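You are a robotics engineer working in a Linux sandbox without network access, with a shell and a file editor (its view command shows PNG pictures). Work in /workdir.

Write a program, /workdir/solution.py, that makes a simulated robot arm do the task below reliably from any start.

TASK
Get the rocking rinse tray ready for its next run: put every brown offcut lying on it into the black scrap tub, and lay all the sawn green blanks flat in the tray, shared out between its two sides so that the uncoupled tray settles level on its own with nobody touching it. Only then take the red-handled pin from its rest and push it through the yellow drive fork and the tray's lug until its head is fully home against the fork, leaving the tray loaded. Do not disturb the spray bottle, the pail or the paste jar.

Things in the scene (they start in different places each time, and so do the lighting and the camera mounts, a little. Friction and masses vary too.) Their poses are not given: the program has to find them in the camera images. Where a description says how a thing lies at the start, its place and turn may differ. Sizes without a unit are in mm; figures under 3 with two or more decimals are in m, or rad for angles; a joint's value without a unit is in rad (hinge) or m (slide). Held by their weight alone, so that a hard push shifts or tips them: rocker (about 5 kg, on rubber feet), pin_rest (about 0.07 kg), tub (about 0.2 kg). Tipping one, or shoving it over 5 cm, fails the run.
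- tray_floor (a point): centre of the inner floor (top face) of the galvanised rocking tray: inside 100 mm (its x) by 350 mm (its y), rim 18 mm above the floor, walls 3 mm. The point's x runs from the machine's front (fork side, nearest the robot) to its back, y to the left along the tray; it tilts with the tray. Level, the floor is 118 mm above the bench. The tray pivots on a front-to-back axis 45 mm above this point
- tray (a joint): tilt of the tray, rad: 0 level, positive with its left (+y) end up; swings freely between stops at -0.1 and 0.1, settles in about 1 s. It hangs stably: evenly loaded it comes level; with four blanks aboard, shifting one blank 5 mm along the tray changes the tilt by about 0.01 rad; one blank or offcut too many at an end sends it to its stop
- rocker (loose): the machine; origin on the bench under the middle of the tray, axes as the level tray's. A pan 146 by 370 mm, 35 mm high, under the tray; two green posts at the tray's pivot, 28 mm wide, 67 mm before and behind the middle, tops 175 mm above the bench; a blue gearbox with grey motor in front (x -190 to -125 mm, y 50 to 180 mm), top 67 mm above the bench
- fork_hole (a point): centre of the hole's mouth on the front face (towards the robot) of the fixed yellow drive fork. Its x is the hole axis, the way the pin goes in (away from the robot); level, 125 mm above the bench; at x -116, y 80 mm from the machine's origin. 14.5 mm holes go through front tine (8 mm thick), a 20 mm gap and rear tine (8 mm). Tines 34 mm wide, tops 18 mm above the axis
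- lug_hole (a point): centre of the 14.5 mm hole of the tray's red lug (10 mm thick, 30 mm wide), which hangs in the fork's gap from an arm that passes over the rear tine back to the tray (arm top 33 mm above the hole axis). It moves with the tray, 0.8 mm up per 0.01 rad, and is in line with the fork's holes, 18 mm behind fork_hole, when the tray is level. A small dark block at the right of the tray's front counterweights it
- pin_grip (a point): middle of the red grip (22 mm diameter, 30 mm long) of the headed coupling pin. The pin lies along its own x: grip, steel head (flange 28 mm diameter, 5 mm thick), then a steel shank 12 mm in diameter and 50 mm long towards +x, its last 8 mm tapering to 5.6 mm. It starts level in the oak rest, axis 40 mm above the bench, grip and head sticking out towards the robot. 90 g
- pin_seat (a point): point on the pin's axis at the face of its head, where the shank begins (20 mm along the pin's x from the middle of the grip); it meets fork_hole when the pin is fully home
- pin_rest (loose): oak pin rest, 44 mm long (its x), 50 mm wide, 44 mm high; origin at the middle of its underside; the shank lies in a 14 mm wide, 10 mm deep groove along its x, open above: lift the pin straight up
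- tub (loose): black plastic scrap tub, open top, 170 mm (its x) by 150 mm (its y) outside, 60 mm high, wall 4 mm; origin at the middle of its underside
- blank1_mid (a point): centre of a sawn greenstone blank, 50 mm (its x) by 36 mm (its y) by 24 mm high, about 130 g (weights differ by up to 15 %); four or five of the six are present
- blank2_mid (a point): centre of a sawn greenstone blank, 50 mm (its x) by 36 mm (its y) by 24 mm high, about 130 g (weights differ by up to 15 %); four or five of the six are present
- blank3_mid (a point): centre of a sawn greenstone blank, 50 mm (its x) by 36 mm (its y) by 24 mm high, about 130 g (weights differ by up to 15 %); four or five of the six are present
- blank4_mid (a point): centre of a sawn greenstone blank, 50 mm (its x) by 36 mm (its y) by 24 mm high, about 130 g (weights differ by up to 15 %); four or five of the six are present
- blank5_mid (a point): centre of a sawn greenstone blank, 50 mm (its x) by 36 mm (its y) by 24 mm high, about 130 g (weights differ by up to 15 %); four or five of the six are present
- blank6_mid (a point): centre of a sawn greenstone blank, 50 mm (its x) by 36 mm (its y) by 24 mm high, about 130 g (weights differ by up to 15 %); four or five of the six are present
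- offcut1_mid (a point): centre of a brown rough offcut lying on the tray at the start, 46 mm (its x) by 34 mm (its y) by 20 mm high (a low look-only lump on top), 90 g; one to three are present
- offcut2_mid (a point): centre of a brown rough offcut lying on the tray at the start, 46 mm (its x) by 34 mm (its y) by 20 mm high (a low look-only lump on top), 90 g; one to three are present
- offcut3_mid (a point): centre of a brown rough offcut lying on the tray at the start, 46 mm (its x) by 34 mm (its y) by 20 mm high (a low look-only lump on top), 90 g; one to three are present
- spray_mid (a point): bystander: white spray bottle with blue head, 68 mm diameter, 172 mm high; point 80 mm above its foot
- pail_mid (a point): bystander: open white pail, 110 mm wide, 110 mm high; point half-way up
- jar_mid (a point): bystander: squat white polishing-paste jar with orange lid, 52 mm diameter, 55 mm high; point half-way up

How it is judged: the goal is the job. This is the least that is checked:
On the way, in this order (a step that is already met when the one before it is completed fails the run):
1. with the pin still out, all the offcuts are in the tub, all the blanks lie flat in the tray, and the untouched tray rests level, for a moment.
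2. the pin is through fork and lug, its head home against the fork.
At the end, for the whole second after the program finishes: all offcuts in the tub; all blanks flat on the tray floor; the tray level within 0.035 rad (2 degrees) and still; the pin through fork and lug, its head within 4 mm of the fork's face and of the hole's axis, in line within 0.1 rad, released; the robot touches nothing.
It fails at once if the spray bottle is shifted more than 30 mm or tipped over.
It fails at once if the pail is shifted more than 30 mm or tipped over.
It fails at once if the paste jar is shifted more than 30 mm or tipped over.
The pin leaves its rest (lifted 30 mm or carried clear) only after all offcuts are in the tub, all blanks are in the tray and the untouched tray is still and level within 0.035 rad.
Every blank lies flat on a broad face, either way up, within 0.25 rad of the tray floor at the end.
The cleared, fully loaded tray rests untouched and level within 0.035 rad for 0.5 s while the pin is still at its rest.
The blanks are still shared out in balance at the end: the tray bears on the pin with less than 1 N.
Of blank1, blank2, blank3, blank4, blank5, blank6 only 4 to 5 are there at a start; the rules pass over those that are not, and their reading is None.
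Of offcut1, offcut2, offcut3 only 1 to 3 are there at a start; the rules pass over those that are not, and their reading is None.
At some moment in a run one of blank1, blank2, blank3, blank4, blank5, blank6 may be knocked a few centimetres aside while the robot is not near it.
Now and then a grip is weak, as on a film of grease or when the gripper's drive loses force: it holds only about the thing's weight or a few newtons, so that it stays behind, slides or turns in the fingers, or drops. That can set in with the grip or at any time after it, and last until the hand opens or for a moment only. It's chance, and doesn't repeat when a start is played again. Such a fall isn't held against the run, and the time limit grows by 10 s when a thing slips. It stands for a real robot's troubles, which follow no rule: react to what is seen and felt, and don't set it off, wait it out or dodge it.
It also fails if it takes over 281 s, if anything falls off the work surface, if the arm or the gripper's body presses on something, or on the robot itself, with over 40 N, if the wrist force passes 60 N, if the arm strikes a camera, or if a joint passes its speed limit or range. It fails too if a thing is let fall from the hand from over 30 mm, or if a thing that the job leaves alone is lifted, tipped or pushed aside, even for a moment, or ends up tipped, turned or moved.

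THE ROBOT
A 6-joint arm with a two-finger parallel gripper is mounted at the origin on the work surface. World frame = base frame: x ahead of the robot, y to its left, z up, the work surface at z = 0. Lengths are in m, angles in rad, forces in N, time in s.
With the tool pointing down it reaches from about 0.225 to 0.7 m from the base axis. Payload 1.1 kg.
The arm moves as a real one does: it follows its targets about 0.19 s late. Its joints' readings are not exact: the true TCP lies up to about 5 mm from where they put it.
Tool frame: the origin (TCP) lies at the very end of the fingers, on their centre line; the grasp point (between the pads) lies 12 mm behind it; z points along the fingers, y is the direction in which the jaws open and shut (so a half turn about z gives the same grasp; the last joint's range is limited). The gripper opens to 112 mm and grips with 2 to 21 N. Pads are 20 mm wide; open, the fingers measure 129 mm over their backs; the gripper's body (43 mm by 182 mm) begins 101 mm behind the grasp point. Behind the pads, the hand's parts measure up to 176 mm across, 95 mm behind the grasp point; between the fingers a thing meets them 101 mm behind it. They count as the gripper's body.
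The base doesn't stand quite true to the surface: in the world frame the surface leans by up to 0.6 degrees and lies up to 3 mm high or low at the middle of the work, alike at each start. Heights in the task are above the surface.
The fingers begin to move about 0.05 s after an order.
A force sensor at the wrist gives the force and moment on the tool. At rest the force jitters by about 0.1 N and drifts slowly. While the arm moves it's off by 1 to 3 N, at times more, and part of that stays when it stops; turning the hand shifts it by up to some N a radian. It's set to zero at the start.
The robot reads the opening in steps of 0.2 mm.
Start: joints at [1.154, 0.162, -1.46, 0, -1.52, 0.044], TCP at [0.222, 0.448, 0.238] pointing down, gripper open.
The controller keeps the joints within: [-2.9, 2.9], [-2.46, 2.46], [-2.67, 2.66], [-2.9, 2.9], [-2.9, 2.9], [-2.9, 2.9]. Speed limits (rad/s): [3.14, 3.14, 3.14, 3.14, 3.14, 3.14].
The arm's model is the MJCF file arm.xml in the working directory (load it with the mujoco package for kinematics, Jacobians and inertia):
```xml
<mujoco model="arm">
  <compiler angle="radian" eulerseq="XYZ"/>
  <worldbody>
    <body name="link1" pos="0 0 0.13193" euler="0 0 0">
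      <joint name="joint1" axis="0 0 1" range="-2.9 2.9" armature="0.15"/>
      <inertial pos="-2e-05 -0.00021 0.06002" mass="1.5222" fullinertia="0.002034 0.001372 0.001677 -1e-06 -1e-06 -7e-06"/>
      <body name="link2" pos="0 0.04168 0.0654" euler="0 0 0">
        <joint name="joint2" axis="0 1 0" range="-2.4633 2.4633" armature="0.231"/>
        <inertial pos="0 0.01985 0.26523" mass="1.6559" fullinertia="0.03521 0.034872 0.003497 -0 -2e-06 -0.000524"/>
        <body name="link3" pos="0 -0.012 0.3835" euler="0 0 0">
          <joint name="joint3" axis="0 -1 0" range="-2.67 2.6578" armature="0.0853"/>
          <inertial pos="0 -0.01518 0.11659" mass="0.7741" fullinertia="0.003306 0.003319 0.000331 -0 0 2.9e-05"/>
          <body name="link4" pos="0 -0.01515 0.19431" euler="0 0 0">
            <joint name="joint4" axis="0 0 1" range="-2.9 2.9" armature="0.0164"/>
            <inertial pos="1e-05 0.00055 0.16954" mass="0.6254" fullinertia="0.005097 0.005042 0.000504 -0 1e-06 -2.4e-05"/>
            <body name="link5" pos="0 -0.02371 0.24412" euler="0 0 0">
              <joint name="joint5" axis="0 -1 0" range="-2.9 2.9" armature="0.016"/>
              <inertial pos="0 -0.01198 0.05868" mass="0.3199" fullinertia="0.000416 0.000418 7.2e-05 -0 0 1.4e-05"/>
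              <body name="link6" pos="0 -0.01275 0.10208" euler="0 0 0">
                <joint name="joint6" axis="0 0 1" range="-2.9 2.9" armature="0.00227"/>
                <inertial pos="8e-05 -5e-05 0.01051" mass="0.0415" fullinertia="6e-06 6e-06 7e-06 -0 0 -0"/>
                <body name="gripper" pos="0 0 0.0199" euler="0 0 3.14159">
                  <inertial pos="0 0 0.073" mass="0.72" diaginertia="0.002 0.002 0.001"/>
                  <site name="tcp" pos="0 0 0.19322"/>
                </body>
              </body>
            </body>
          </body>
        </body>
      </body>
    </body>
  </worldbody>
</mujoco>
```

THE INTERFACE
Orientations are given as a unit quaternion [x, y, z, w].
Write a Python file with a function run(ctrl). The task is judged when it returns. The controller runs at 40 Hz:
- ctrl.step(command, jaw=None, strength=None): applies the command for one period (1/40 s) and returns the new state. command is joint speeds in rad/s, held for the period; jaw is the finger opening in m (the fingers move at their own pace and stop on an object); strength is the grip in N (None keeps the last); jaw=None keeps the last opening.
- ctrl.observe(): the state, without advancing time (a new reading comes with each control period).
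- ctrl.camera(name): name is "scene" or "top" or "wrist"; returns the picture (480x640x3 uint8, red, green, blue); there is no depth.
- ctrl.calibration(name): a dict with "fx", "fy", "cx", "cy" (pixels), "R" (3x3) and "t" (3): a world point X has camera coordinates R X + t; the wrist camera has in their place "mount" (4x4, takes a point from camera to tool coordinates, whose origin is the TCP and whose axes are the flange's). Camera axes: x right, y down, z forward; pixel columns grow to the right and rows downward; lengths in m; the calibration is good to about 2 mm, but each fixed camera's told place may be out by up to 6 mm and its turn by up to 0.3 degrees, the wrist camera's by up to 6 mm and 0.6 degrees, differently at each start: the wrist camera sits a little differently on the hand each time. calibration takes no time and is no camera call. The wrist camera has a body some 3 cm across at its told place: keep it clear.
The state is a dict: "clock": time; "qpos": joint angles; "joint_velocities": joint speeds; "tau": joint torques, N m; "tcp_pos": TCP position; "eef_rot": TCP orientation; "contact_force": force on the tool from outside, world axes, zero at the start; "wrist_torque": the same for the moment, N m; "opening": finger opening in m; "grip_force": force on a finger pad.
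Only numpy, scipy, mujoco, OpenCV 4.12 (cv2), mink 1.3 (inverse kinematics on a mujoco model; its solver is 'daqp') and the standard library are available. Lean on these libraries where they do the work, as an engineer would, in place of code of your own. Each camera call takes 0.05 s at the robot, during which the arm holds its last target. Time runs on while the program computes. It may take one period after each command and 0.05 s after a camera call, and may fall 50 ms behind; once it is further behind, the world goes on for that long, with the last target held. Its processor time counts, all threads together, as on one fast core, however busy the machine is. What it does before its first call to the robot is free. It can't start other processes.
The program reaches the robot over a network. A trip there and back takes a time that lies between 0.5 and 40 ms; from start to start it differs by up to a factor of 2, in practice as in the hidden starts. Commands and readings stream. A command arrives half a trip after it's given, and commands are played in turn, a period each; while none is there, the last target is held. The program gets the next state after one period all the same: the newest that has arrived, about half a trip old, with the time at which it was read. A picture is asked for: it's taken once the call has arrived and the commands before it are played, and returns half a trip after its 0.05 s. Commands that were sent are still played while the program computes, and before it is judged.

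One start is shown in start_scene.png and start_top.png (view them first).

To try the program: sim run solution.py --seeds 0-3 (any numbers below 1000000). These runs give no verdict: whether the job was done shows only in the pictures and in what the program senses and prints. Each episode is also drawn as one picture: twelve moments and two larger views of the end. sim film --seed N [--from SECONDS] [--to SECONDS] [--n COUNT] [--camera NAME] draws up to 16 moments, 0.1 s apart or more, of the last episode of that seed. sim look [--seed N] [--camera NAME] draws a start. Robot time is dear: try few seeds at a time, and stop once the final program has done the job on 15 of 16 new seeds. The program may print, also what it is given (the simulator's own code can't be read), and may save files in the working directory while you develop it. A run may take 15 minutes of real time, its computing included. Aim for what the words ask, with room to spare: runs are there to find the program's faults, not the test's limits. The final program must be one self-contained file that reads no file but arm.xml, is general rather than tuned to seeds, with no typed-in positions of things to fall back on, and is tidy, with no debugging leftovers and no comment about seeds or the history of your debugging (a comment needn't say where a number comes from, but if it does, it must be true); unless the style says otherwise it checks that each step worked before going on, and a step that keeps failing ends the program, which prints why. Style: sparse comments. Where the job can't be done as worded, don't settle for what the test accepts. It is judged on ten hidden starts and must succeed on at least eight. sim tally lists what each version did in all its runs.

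```bash
cd /workdir; ls -la; cat arm.xml | head -5; sim --help; nproc
```

View /workdir/start_scene.png

View /workdir/start_top.png

```text
total 772
drwxr-xr-x  3 agent agent   4096 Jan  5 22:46 .
drwxr-xr-x 23 root  root    4096 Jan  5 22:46 ..
-rw-r--r--  1 agent agent   2055 Jan  1  1970 arm.xml
drwxr-xr-x  2 agent agent   4096 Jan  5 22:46 pics
-rw-r--r--  1 agent agent 408929 Jan  1  1970 start_scene.png
-rw-r--r--  1 agent agent 362435 Jan  1  1970 start_top.png
<mujoco model="arm">
  <compiler angle="radian" eulerseq="XYZ"/>
  <worldbody>
    <body name="link1" pos="0 0 0.13193" euler="0 0 0">
      <joint name="joint1" axis="0 0 1" range="-2.9 2.9" armature="0.15"/>
usage: sim [-h] {run,look,film,tally} ...

positional arguments:
  {run,look,film,tally}

options:
  -h, --help            show this help message and exit
4
```

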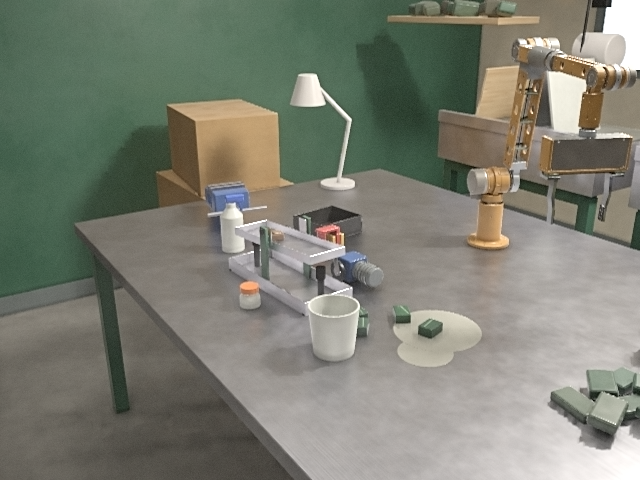

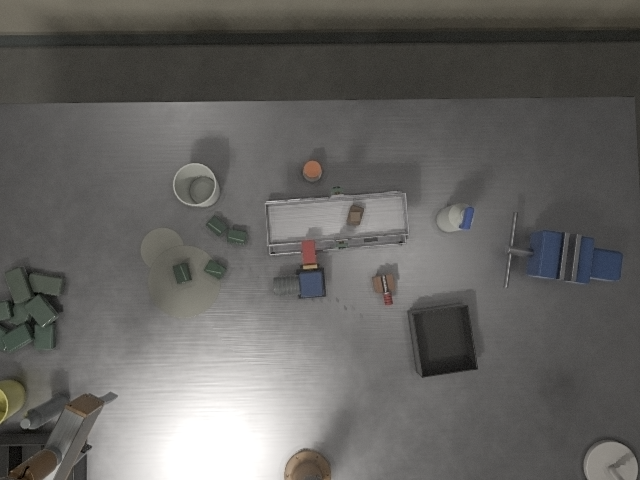

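```bash
cd /workdir; ls -la . pics; for c in run look film tally; do sim $c --help; done; sim tally; for s in 1 2 3 4 5 6; do sim look --seed $s --camera top; done
```

```text
.:
total 772
drwxr-xr-x  3 agent agent   4096 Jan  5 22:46 .
drwxr-xr-x 23 root  root    4096 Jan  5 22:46 ..
-rw-r--r--  1 agent agent   2055 Jan  1  1970 arm.xml
drwxr-xr-x  2 agent agent   4096 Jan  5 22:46 pics
-rw-r--r--  1 agent agent 408929 Jan  1  1970 start_scene.png
-rw-r--r--  1 agent agent 362435 Jan  1  1970 start_top.png

pics:
total 8
drwxr-xr-x 2 agent agent 4096 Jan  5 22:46 .
drwxr-xr-x 3 agent agent 4096 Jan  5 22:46 ..
usage: sim run [-h] [--seeds SEEDS] [--film] program

positional arguments:
  program

options:
  -h, --help     show this help message and exit
  --seeds SEEDS
  --film
usage: sim look [-h] [--seed SEED] [--camera CAMERA]

options:
  -h, --help       show this help message and exit
  --seed SEED
  --camera CAMERA
usage: sim film [-h] [--seed SEED] [--from START] [--to STOP] [--n N]
                [--camera CAMERA]

options:
  -h, --help       show this help message and exit
  --seed SEED
  --from START
  --to STOP
  --n N
  --camera CAMERA
usage: sim tally [-h] [program]

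positional arguments:
  program

options:
  -h, --help  show this help message and exit
no runs yet
picture: /workdir/pics/look_1.png
picture: /workdir/pics/look_2.png
picture: /workdir/pics/look_3.png
picture: /workdir/pics/look_4.png
picture: /workdir/pics/look_5.png
picture: /workdir/pics/look_6.png
```

```bash
cd /workdir; python3 -c "
import cv2,numpy as np
ims=[cv2.imread(f'pics/look_{i}.png') for i in range(1,7)]
print(ims[0].shape)
cv2.imwrite('pics/m.png',np.vstack([np.hstack(ims[i:i+2]) for i in (0,2,4)]))
a=cv2.imread('start_top.png')[140:400,130:500];b=cv2.imread('start_scene.png')[160:420,130:500]
cv2.imwrite('pics/z.png',cv2.resize(np.vstack([a,b]),None,fx=3,fy=3,interpolation=cv2.INTER_CUBIC))
"
```

View /workdir/pics/m.png

View /workdir/pics/z.png

```text
(480, 640, 3)
```

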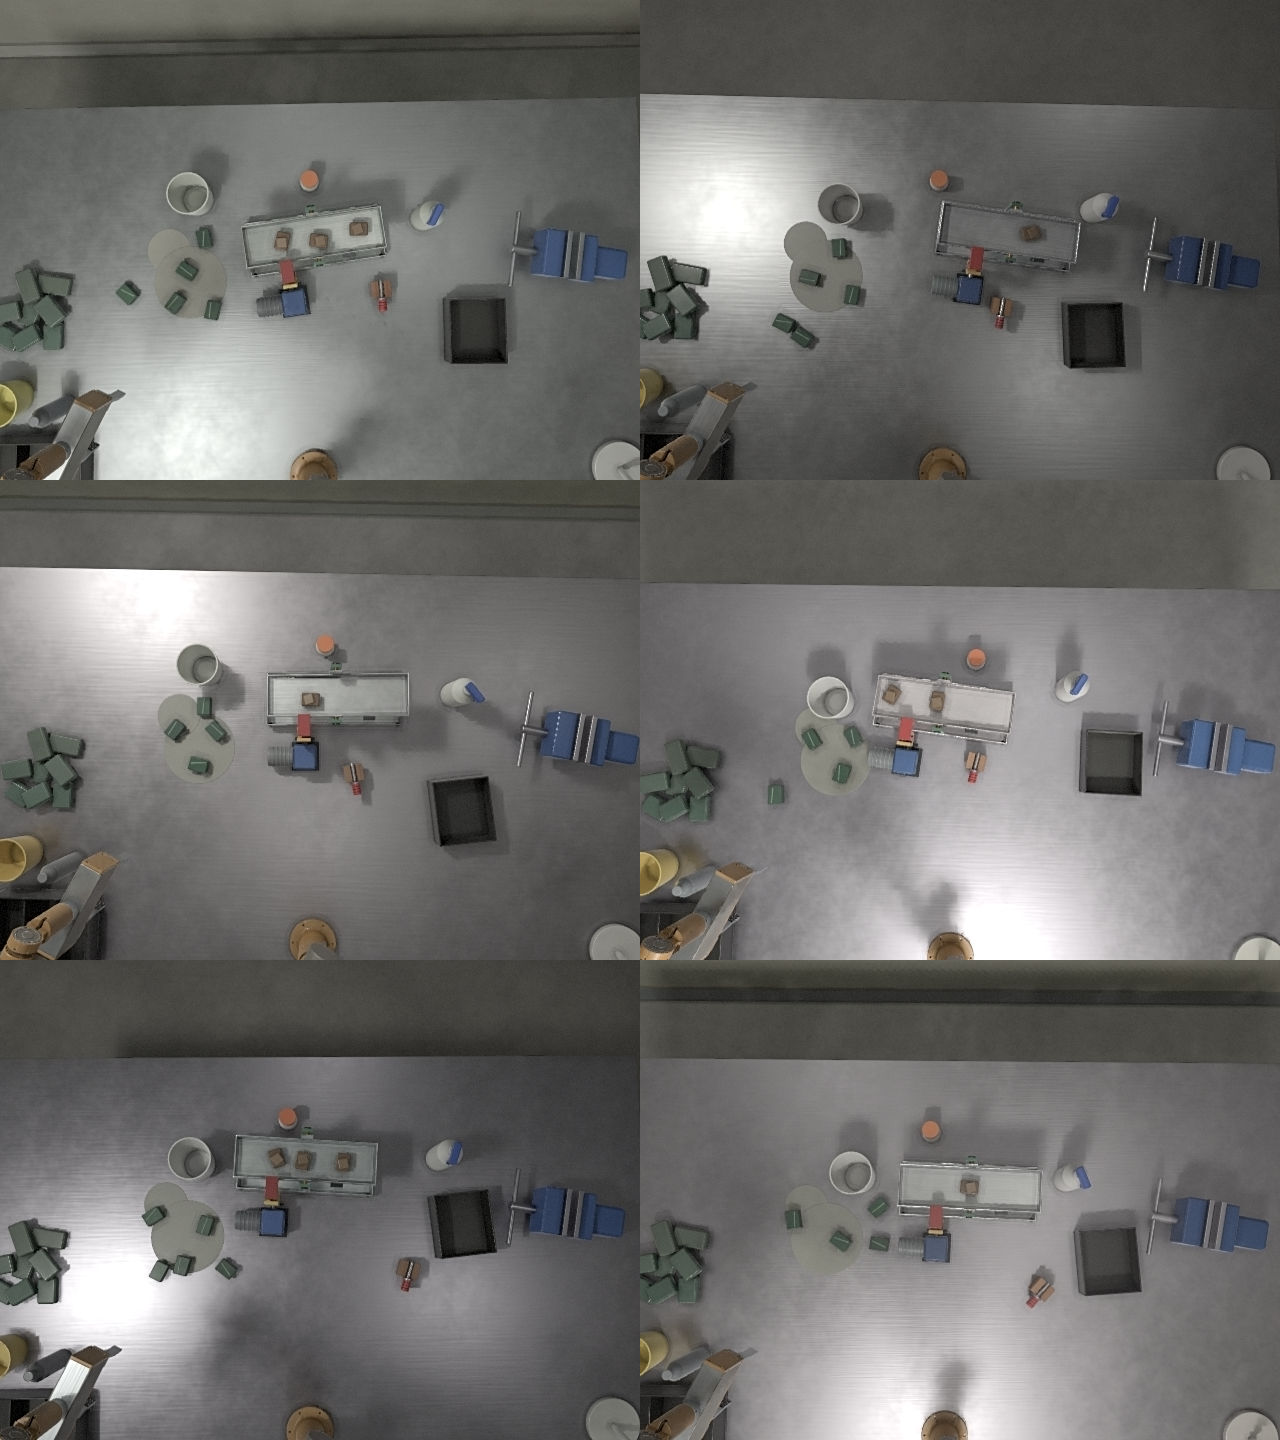

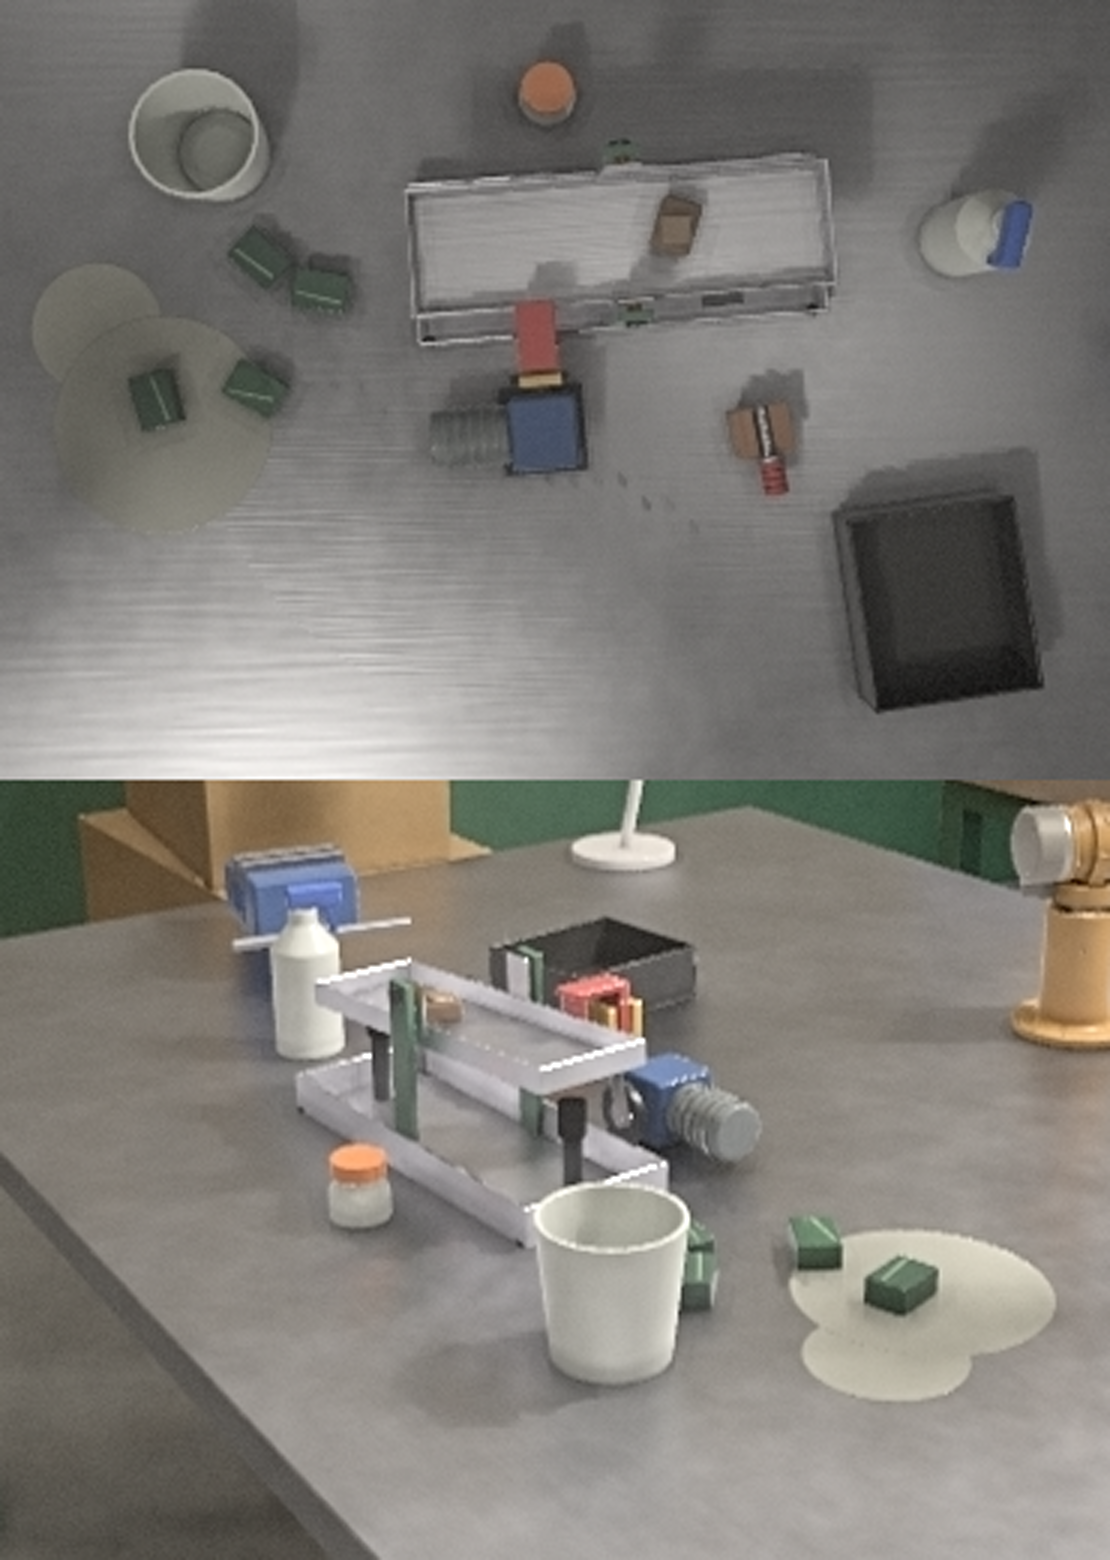

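```bash
cd /workdir; mkdir -p d; cat > p0.py <<'E'
import numpy as np, cv2, pickle
def run(ctrl):
    np.set_printoptions(precision=4,suppress=True)
    print(ctrl.observe())
    for n in ("scene","top","wrist"):
        c=ctrl.calibration(n); print(n,c)
        if 'R' in c: print(-np.array(c['R']).T@np.array(c['t']))
    cv2.imwrite('d/w0.png',ctrl.camera('wrist')[...,::-1])
E
sim run p0.py --seeds 0; ls d pics
```

View /workdir/d/w0.png

```text
seed 0: ran (1.35 s)
  peaks (forces smoothed over 0.04 s; joint_speed as a share of its limit): {'wrist_N': 0.07, 'joint_speed': 0.0}
  printed:
    {'clock': 0.0, 'qpos': array([ 1.1514,  0.1615, -1.4599,  0.0029, -1.5204,  0.0436]), 'joint_velocities': array([-0.0023, -0.0005, -0.0007, -0.0034, -0.0074,  0.0015]), 'tau': array([  0.1396, -11.8615,   9.061 ,  -0.5145,  -0.1296,   0.0247]), 'tcp_pos': array([0.2226, 0.4476, 0.2384]), 'eef_rot': array([ 0.8505,  0.5259, -0.0009, -0.0012]), 'contact_force': array([0., 0., 0.]), 'wrist_torque': array([-0.    , -0.0005,  0.0003]), 'grip_force': 0.0, 'opening': 0.111556}
    scene {'fx': 638.1869161920235, 'fy': 638.1869161920235, 'cx': 318.3433331238362, 'cy': 243.12073472179696, 'R': array([[-0.8457,  0.5337,  0.0003],
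           [ 0.2048,  0.3252, -0.9232],
           [-0.4928, -0.7807, -0.3843]]), 't': array([ 0.5121, -0.026 ,  1.9873])}
    [1.4178 1.2866 0.7396]
    top {'fx': 458.6610627555027, 'fy': 458.6610627555027, 'cx': 312.4205166235907, 'cy': 238.68130133224642, 'R': array([[-0.0074, -1.    ,  0.006 ],
           [-0.9972,  0.0069, -0.0749],
           [ 0.0748, -0.0065, -0.9972]]), 't': array([-0.0119,  0.6302,  1.2108])}
    [ 0.5377 -0.0083  1.2546]
    wrist {'fx': 374.2988467138141, 'fy': 374.2988467138141, 'cx': 318.24856176196624, 'cy': 242.66769583263454, 'mount': array([[ 0.0013, -0.96  , -0.28  ,  0.0822],
           [ 1.    ,  0.0014, -0.0001,  0.0114],
           [ 0.0005, -0.28  ,  0.96  , -0.1721],
           [ 0.    ,  0.    ,  0.    ,  1.    ]])}
1 run
d:
w0.png

pics:
look_1.png
look_2.png
look_3.png
look_4.png
look_5.png
look_6.png
m.png
z.png
```

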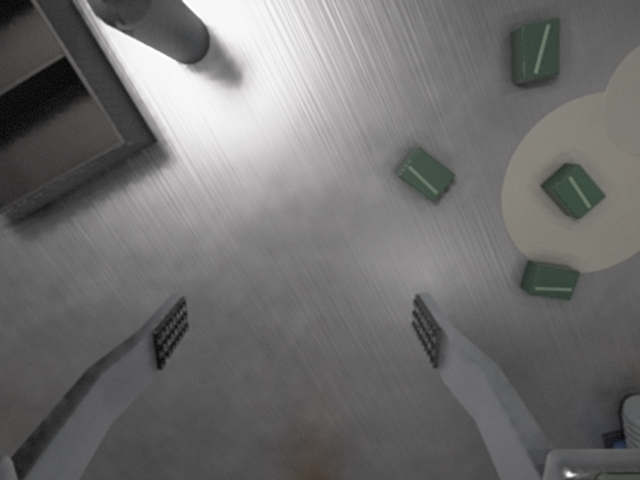

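```bash
cd /workdir; cat > p1.py <<'E'
import numpy as np, cv2, pickle, mujoco, mink
from scipy.spatial.transform import Rotation as Rot
DT=1/40
def tool(yaw,lean=(0,0,0)):
    return (Rot.from_rotvec(lean)*Rot.from_euler('z',yaw)*Rot.from_euler('x',np.pi)).as_matrix()
class Arm:
    def __init__(s,ctrl):
        s.m=mujoco.MjModel.from_xml_path('arm.xml'); s.cf=mink.Configuration(s.m)
        s.task=mink.FrameTask('tcp','site',1.0,0.3)
        s.c=ctrl; s.s=ctrl.observe(); s.q=s.s['qpos'].copy(); s.cf.update(s.q)
        R=Rot.from_quat(s.s['eef_rot']).as_matrix()
        s.p=np.r_[s.s['tcp_pos'],np.arctan2(R[1,0],R[0,0]),0,0,0]; s.log=[]
    def servo(s,p,**k):
        s.task.set_target(mink.SE3.from_rotation_and_translation(mink.SO3.from_matrix(tool(p[3],p[4:])),p[:3]))
        for _ in range(2): s.cf.integrate_inplace(mink.solve_ik(s.cf,[s.task],1.0,'daqp',damping=1e-6),1.0)
        v=np.clip((s.cf.q-s.q)/DT,-2.4,2.4); s.q=s.q+v*DT; s.p=np.array(p); s.s=s.c.step(v,**k); s.log.append((s.p,s.q,s.s))
    def move(s,p,v=0.35):
        p=np.r_[p,np.zeros(7-len(p))]; a=s.p.copy(); d=p-a
        T=max(0.4,1.875*np.linalg.norm(d[:3])/v,1.875*np.abs(d[3:]).max()/1.8); n=int(T/DT)+1
        for i in range(1,n+1):
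            u=i/n; s.servo(a+d*u**3*(10-15*u+6*u*u))
    def wait(s,t,**k):
        for _ in range(int(t/DT)): s.servo(s.p,**k)
def run(ctrl):
    a=Arm(ctrl); D=dict(cal={n:ctrl.calibration(n) for n in ('top','scene','wrist')},top=ctrl.camera('top'),scene=ctrl.camera('scene'),v=[])
    def snap():
        a.wait(0.7); D['v'].append((ctrl.camera('wrist'),ctrl.observe()))
    c=D['cal']['top']; hsv=cv2.cvtColor(D['top'],cv2.COLOR_RGB2HSV)
    red=(((hsv[...,0]<5)|(hsv[...,0]>172))&(hsv[...,1]>100)).astype(np.uint8)
    n,l,st,ce=cv2.connectedComponentsWithStats(red); i=np.argsort(-st[1:,4])[:2]+1
    def bp(u,z):
        o=-c['R'].T@c['t']; d=c['R'].T@[(u[0]-c['cx'])/c['fx'],(u[1]-c['cy'])/c['fy'],1]; return o+d*(z-o[2])/d[2]
    lug=bp(ce[i[0]],.158); pin=bp(ce[i[1]],.045); print(lug,pin)
    snap()
    a.move([.40,.33,.2,.7]); snap()
    for j in (.07,.03,0.0):
        a.wait(.5,jaw=j); snap()
    a.wait(.1,jaw=.112)
    x,y=lug[0]+.08,lug[1]-.08
    for p in ([x-.04,y,.27,0],[x-.08,y+.08,.2,0],[x,y,.24,1.57],[x-.06,y+.06,.2,1.57],[x-.12,y,.22,0,0,-.6,0],[pin[0],pin[1],.22,0],[pin[0],pin[1],.09,0]):
        a.move(p); snap()
    D['log']=a.log; pickle.dump(D,open('d/p1.pk','wb'))
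E
sim run p1.py --seeds 1; python3 -c "
import pickle,cv2,numpy as np
D=pickle.load(open('d/p1.pk','rb'));v=[x[0][...,::-1] for x in D['v']]
cv2.imwrite('pics/m.png',np.vstack([np.hstack(v[i:i+3]) for i in (0,3,6,9)]))
np.set_printoptions(precision=2,suppress=True,linewidth=150)
for p,q,s in D['log'][::10]: print('%.2f'%s['clock'],(s['tcp_pos']-p[:3])*1e3,(s['qpos']-q)*1e3,s['contact_force'],round(s['opening'],4))
"
```

View /workdir/pics/m.png

```text
seed 1: ran (21.16 s, 0.05 s of it while the program computed)
  peaks (forces smoothed over 0.04 s; joint_speed as a share of its limit): {'wrist_N': 1.69, 'joint_speed': 0.6}
  printed:
    [0.53683546 0.06244265 0.158     ] [ 0.44349094 -0.18435056  0.045     ]
seed 1 drawn, picture: /workdir/pics/film_2_1.png
1 run
0.12 [-0.08 -0.16  0.03] [-1.81  0.25  0.59  2.89 -1.09 -2.01] [ 0.01  0.31 -0.02] 0.1116
0.38 [ 0.24 -0.27  0.3 ] [-0.17  0.03  0.66 -0.79 -1.18 -0.54] [-0.2   0.07 -0.2 ] 0.1116
0.62 [-0.16  0.19  0.39] [ 1.89 -0.06  0.63 -2.29 -0.48  0.14] [ 0.22  0.27 -0.18] 0.1116
0.93 [-1.29  0.99  0.61] [ 4.89  0.3   1.5  -2.74 -0.78  0.27] [-0.12  0.24  0.01] 0.1116
1.18 [-23.8   17.24   6.32] [59.96  4.54 19.33 -2.9  -9.82  0.06] [-0.79  0.36 -0.42] 0.1116
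1.43 [-45.86  32.99  10.91] [115.17  -6.87  16.92  -2.74 -19.08   3.33] [ 1.02  0.93 -0.55] 0.1116
1.68 [-42.58  30.04  12.47] [104.11 -29.79  -6.2   -3.   -18.52   0.74] [-1.28  0.67  0.29] 0.1116
1.93 [-14.95   9.68   4.09] [ 36.1  -18.12 -12.41  -4.26  -1.53   5.29] [ 0.8  -0.3   0.16] 0.1116
2.17 [-1.38  0.67  0.85] [ 4.87 -3.58 -2.6  -3.5   0.88  1.97] [-0.02  0.29 -0.06] 0.1116
2.42 [-0.37  0.74  0.28] [ 3.38 -0.61 -0.34 -3.05  0.83  0.82] [-0.11  0.03 -0.3 ] 0.1116
2.67 [-0.27  0.65  0.14] [ 3.05 -0.06  0.   -2.94  0.47  0.48] [-0.2   0.08 -0.21] 0.1116
2.98 [-0.15  0.44  0.16] [ 2.59 -0.01  0.1  -2.94  0.22  0.31] [-0.64  0.15 -0.3 ] 0.0905
3.23 [-0.15  0.34  0.14] [ 2.45 -0.03  0.04 -2.95  0.11  0.25] [-0.29  0.04 -0.16] 0.0703
3.48 [-0.15  0.36  0.14] [ 2.48 -0.01  0.07 -2.93  0.12  0.19] [-0.2   0.08 -0.2 ] 0.07
3.73 [-0.11  0.35  0.14] [ 2.43  0.02  0.09 -2.96  0.16  0.14] [-0.34  0.18 -0.12] 0.07
4.03 [-0.15  0.37  0.13] [ 2.43  0.01  0.07 -2.84  0.13  0.2 ] [-0.77  0.01 -0.1 ] 0.069
4.28 [-0.2   0.38  0.13] [ 2.48 -0.01  0.05 -2.77  0.07  0.14] [-0.55  0.24 -0.31] 0.0389
4.53 [-0.16  0.38  0.13] [ 2.45  0.    0.07 -2.81  0.13  0.14] [-0.29  0.37 -0.18] 0.0301
4.78 [-0.18  0.38  0.13] [ 2.46 -0.01  0.07 -2.8   0.09  0.21] [-0.51  0.37 -0.01] 0.0301
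5.03 [-0.18  0.37  0.13] [ 2.44 -0.    0.06 -2.77  0.09  0.17] [-0.56  0.23 -0.16] 0.0301
5.33 [-0.16  0.38  0.12] [ 2.45  0.01  0.06 -2.8   0.14  0.17] [-0.57  0.08 -0.  ] 0.0217
5.58 [-0.16  0.37  0.14] [ 2.42  0.01  0.1  -2.81  0.08  0.15] [-0.61  0.09 -0.16] 0.0005
5.83 [-0.14  0.37  0.15] [ 2.42 -0.01  0.1  -2.84  0.11  0.2 ] [-0.39 -0.08  0.05] 0.0005
6.08 [-0.19  0.38  0.11] [ 2.47  0.03  0.06 -2.78  0.06  0.17] [-0.62  0.2  -0.02] 0.0005
6.33 [-0.18  0.38  0.1 ] [ 2.47  0.08  0.09 -2.8   0.07  0.18] [-0.36  0.21 -0.12] 0.0005
6.62 [-0.5   1.04 -0.01] [ 3.82  0.48  0.32 -2.78  0.33  0.18] [-0.47  0.52  0.03] 0.0182
6.88 [-5.91 12.16 -2.78] [27.01  9.46  4.59 -2.84  3.67  1.22] [-0.15  0.38 -0.04] 0.0516
7.12 [-14.52  31.17  -5.24] [67.1  15.51  5.97 -2.23 10.95 -0.76] [-0.83  1.14  0.68] 0.0852
7.38 [-23.03  46.49  -9.66] [103.59   6.53 -14.73  -2.25  20.05   5.35] [-1.1   0.13  0.21] 0.1109
7.62 [-27.98  54.37 -11.26] [120.36 -20.03 -49.35  -2.34  26.83   5.8 ] [-1.39 -0.03 -0.07] 0.1116
7.88 [-25.82  51.12  -9.45] [106.13 -44.84 -75.93  -2.29  31.88  -0.6 ] [-0.46  0.53 -0.24] 0.1116
8.12 [-19.18  35.31  -6.65] [ 68.62 -48.48 -76.51  -2.82  28.65  -1.17] [ 0.18 -0.14  0.  ] 0.1116
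8.38 [-10.36  16.04  -3.  ] [ 30.3  -30.72 -47.01  -2.8   16.71  -1.31] [-0.73 -0.26  1.  ] 0.1116
8.62 [-2.38  2.98 -0.4 ] [  6.78  -7.48 -11.01  -2.85   3.79   0.  ] [-0.41  0.04  0.03] 0.1116
8.88 [-0.24  1.07  0.09] [ 3.35 -0.86 -1.16 -2.75  0.3   0.41] [-0.86  0.08  0.14] 0.1116
9.12 [0.05 0.97 0.11] [ 3.17 -0.07 -0.07 -2.75  0.06  0.41] [-1.09  0.29 -0.01] 0.1116
9.43 [ 0.64 -0.47  1.13] [ 0.66  1.95  4.91 -2.72 -2.89 -1.63] [-0.71  0.21  0.01] 0.1116
9.68 [ 17.52 -32.3   27.19] [-57.07  45.86 120.75  -3.36 -73.43 -55.56] [-0.09 -0.97  0.62] 0.1116
9.93 [ 13.26 -21.62  19.34] [-40.75  26.34  76.99  -3.09 -52.43 -43.37] [-0.35  0.23 -0.67] 0.1116
10.18 [ 1.17 -0.12  1.68] [ 0.94  5.41 10.36 -2.57 -8.56 -8.27] [-0.6   0.44  0.36] 0.1116
10.43 [0.28 0.15 0.52] [ 1.83  0.7   1.83 -2.82 -1.33 -1.42] [-0.55  0.04  0.41] 0.1116
10.73 [ 0.32 -1.7   0.24] [-1.31  0.01  0.29 -3.26 -0.12  0.58] [-0.66  0.05 -0.03] 0.1116
10.98 [-2.61  2.19 -1.19] [  6.65  -6.17 -10.68  -3.3    4.82  55.16] [-0.57 -0.03  0.12] 0.1116
11.23 [-11.35  13.19  -4.11] [ 28.38 -24.41 -40.36  -2.96  14.64 195.85] [-1.05  1.39  0.13] 0.1116
11.48 [-16.81  19.09  -6.76] [ 38.54 -39.9  -67.26  -3.26  26.19 317.6 ] [-0.61  0.21 -0.45] 0.1116
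11.73 [-17.33  20.31  -7.18] [ 38.29 -46.12 -78.28  -3.3   31.6  338.8 ] [ 0.02 -0.52 -0.04] 0.1116
11.98 [-11.07  13.15  -5.01] [ 24.14 -37.46 -63.33  -3.54  30.93 240.77] [ 0.65 -1.5  -0.12] 0.1116
12.23 [-4.19  6.29 -1.64] [ 12.06 -18.02 -29.28  -3.36  16.32  94.03] [-0.02  0.83  0.3 ] 0.1116
12.48 [-0.56  2.26  0.31] [ 5.38 -5.26 -6.97 -3.34  5.21 10.73] [-0.05  0.46  0.33] 0.1116
12.73 [0.06 0.97 0.24] [ 3.28 -1.16 -1.35 -3.33  1.42  0.58] [0.07 0.46 0.41] 0.1116
12.98 [0.15 0.57 0.11] [ 2.51 -0.1  -0.15 -3.12  0.5   0.03] [0.29 0.54 0.02] 0.1116
13.28 [ 16.82 -15.94  10.3 ] [-25.19  48.64  90.65  -3.22 -40.1  -25.87] [1.34 0.29 0.54] 0.1116
13.53 [ 27.97 -26.04  16.92] [-48.    69.2  129.1   -2.95 -60.09 -45.32] [-0.09  0.47 -0.28] 0.1116
13.78 [ 2.94 -0.07  1.88] [  0.18  11.77  19.28  -1.62 -12.91  -6.47] [ 0.1   0.6  -0.21] 0.1116
14.03 [0.35 0.64 0.24] [ 2.5   1.99  2.88 -2.56 -2.17 -0.35] [ 0.38  0.66 -0.18] 0.1116
14.28 [ 0.71 -1.65  0.19] [-1.52  0.3   0.57 -2.78  1.06  0.14] [0.18 0.61 0.23] 0.1116
14.58 [ 2.46  1.19 -0.35] [  2.35  15.86  19.33  -1.32 -14.35 -35.3 ] [-0.04  0.71 -0.21] 0.1116
14.83 [ 6.71  7.68 -2.05] [  10.53   67.7    80.87    3.67  -72.3  -154.46] [0.6  0.58 0.05] 0.1116
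15.08 [ 9.39 12.58 -3.27] [  18.9   112.44  131.7     5.92 -129.15 -266.7 ] [ 0.45 -0.14  0.51] 0.1116
15.33 [10.56 13.4  -3.26] [  25.14  119.08  136.44    0.62 -139.45 -291.68] [-0.2  -0.45 -0.31] 0.1116
15.58 [ 7.47 10.37 -2.31] [  25.44   85.94   97.32   -9.4  -105.51 -207.61] [-1.38 -0.63 -0.55] 0.1116
15.83 [ 2.08  5.3  -0.96] [ 15.46  34.21  39.87 -10.01 -48.64 -82.03] [-1.02 -0.26 -0.39] 0.1116
16.08 [-0.62  1.93  0.19] [  6.1    2.79   5.24  -4.74 -10.13  -7.74] [-1.09 -0.35 -0.39] 0.1116
16.33 [-0.18  0.9   0.14] [ 3.3   0.04  0.59 -3.31 -1.82  0.8 ] [-0.93  0.12 -0.14] 0.1116
16.58 [0.05 0.6  0.17] [ 2.53  0.02  0.22 -2.99 -0.38  0.92] [-1.02 -0.   -0.33] 0.1116
16.88 [ 2.19  8.06 -0.13] [ 25.38 -12.73 -22.21 -20.13  35.95  31.33] [-0.63 -0.1   0.02] 0.1116
17.13 [12.44 45.47 -1.89] [ 119.54  -95.7  -131.99  -37.67  192.07  113.61] [-1.38  1.28 -0.31] 0.1116
17.38 [17.51 53.36 -1.31] [ 103.4  -139.26 -160.67   23.99  204.35   81.3 ] [-1.25 -0.27 -1.44] 0.1116
17.63 [ 5.69 16.83 -1.22] [ 27.52 -51.1  -58.06  14.7   67.9   25.04] [-1.02 -0.91 -0.09] 0.1116
17.88 [ 0.91  1.46 -0.45] [ 3.73 -6.26 -7.95 -0.35 10.39  2.72] [-0.34  0.08  0.42] 0.1116
18.13 [0.73 0.41 0.14] [ 2.88 -1.12 -1.12 -2.4   2.86  0.43] [-0.85  0.21  0.09] 0.1116
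18.43 [0.44 0.4  0.58] [ 2.9  -0.25  0.81 -2.77 -0.26  0.21] [-0.9  -0.12 -0.07] 0.1116
18.68 [ 1.99 -0.46 39.77] [  2.56 -16.45  73.41  -3.14 -83.94   0.27] [-0.56 -0.43  1.33] 0.1116
18.93 [ 3.19 -0.87 49.41] [   2.49  -36.7    75.99   -3.07 -107.31    0.22] [-0.45 -0.48  0.33] 0.1116
19.18 [ 1.54 -0.27  8.69] [  2.41  -6.02  14.02  -3.02 -18.69   0.3 ] [-1.31 -0.28 -0.51] 0.1116
19.43 [ 1.11 -0.14  1.57] [ 2.38 -0.79  2.68 -3.1  -1.2   0.26] [-0.6   0.01  0.02] 0.1116
19.68 [0.53 0.09 0.54] [ 2.44 -0.37  0.62 -3.11  0.08  0.22] [-0.94 -0.15 -0.12] 0.1116
```

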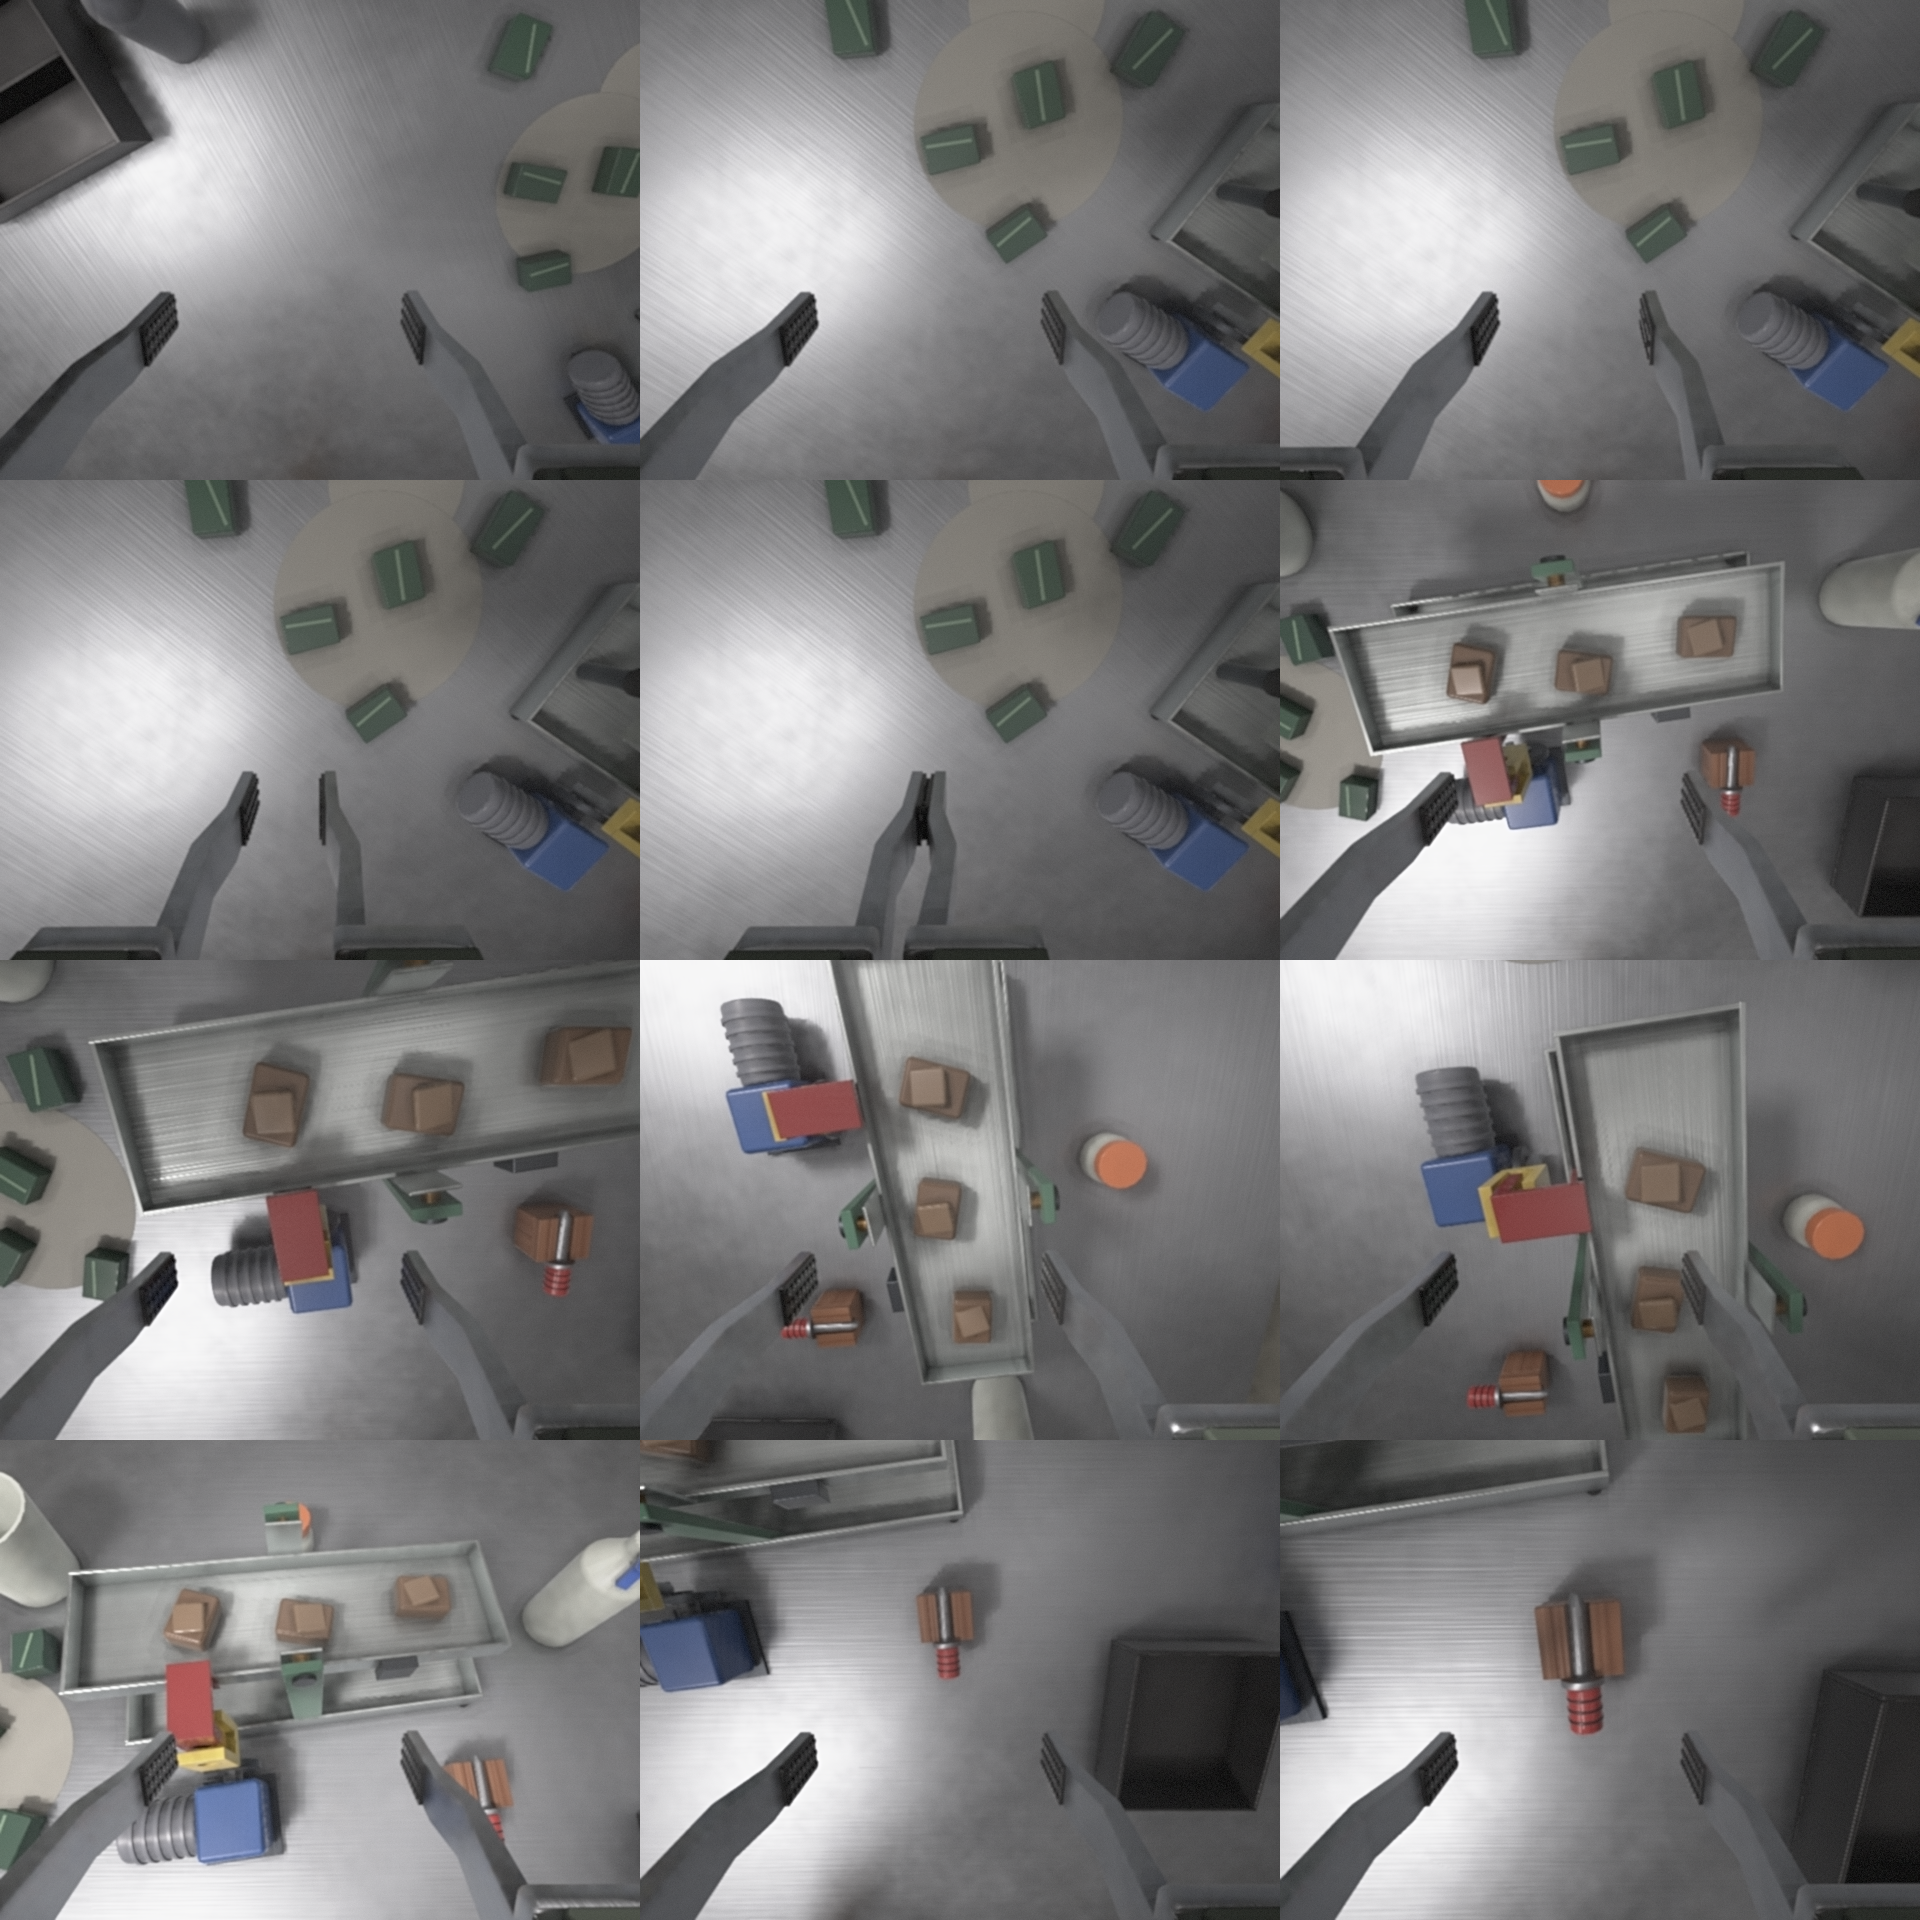

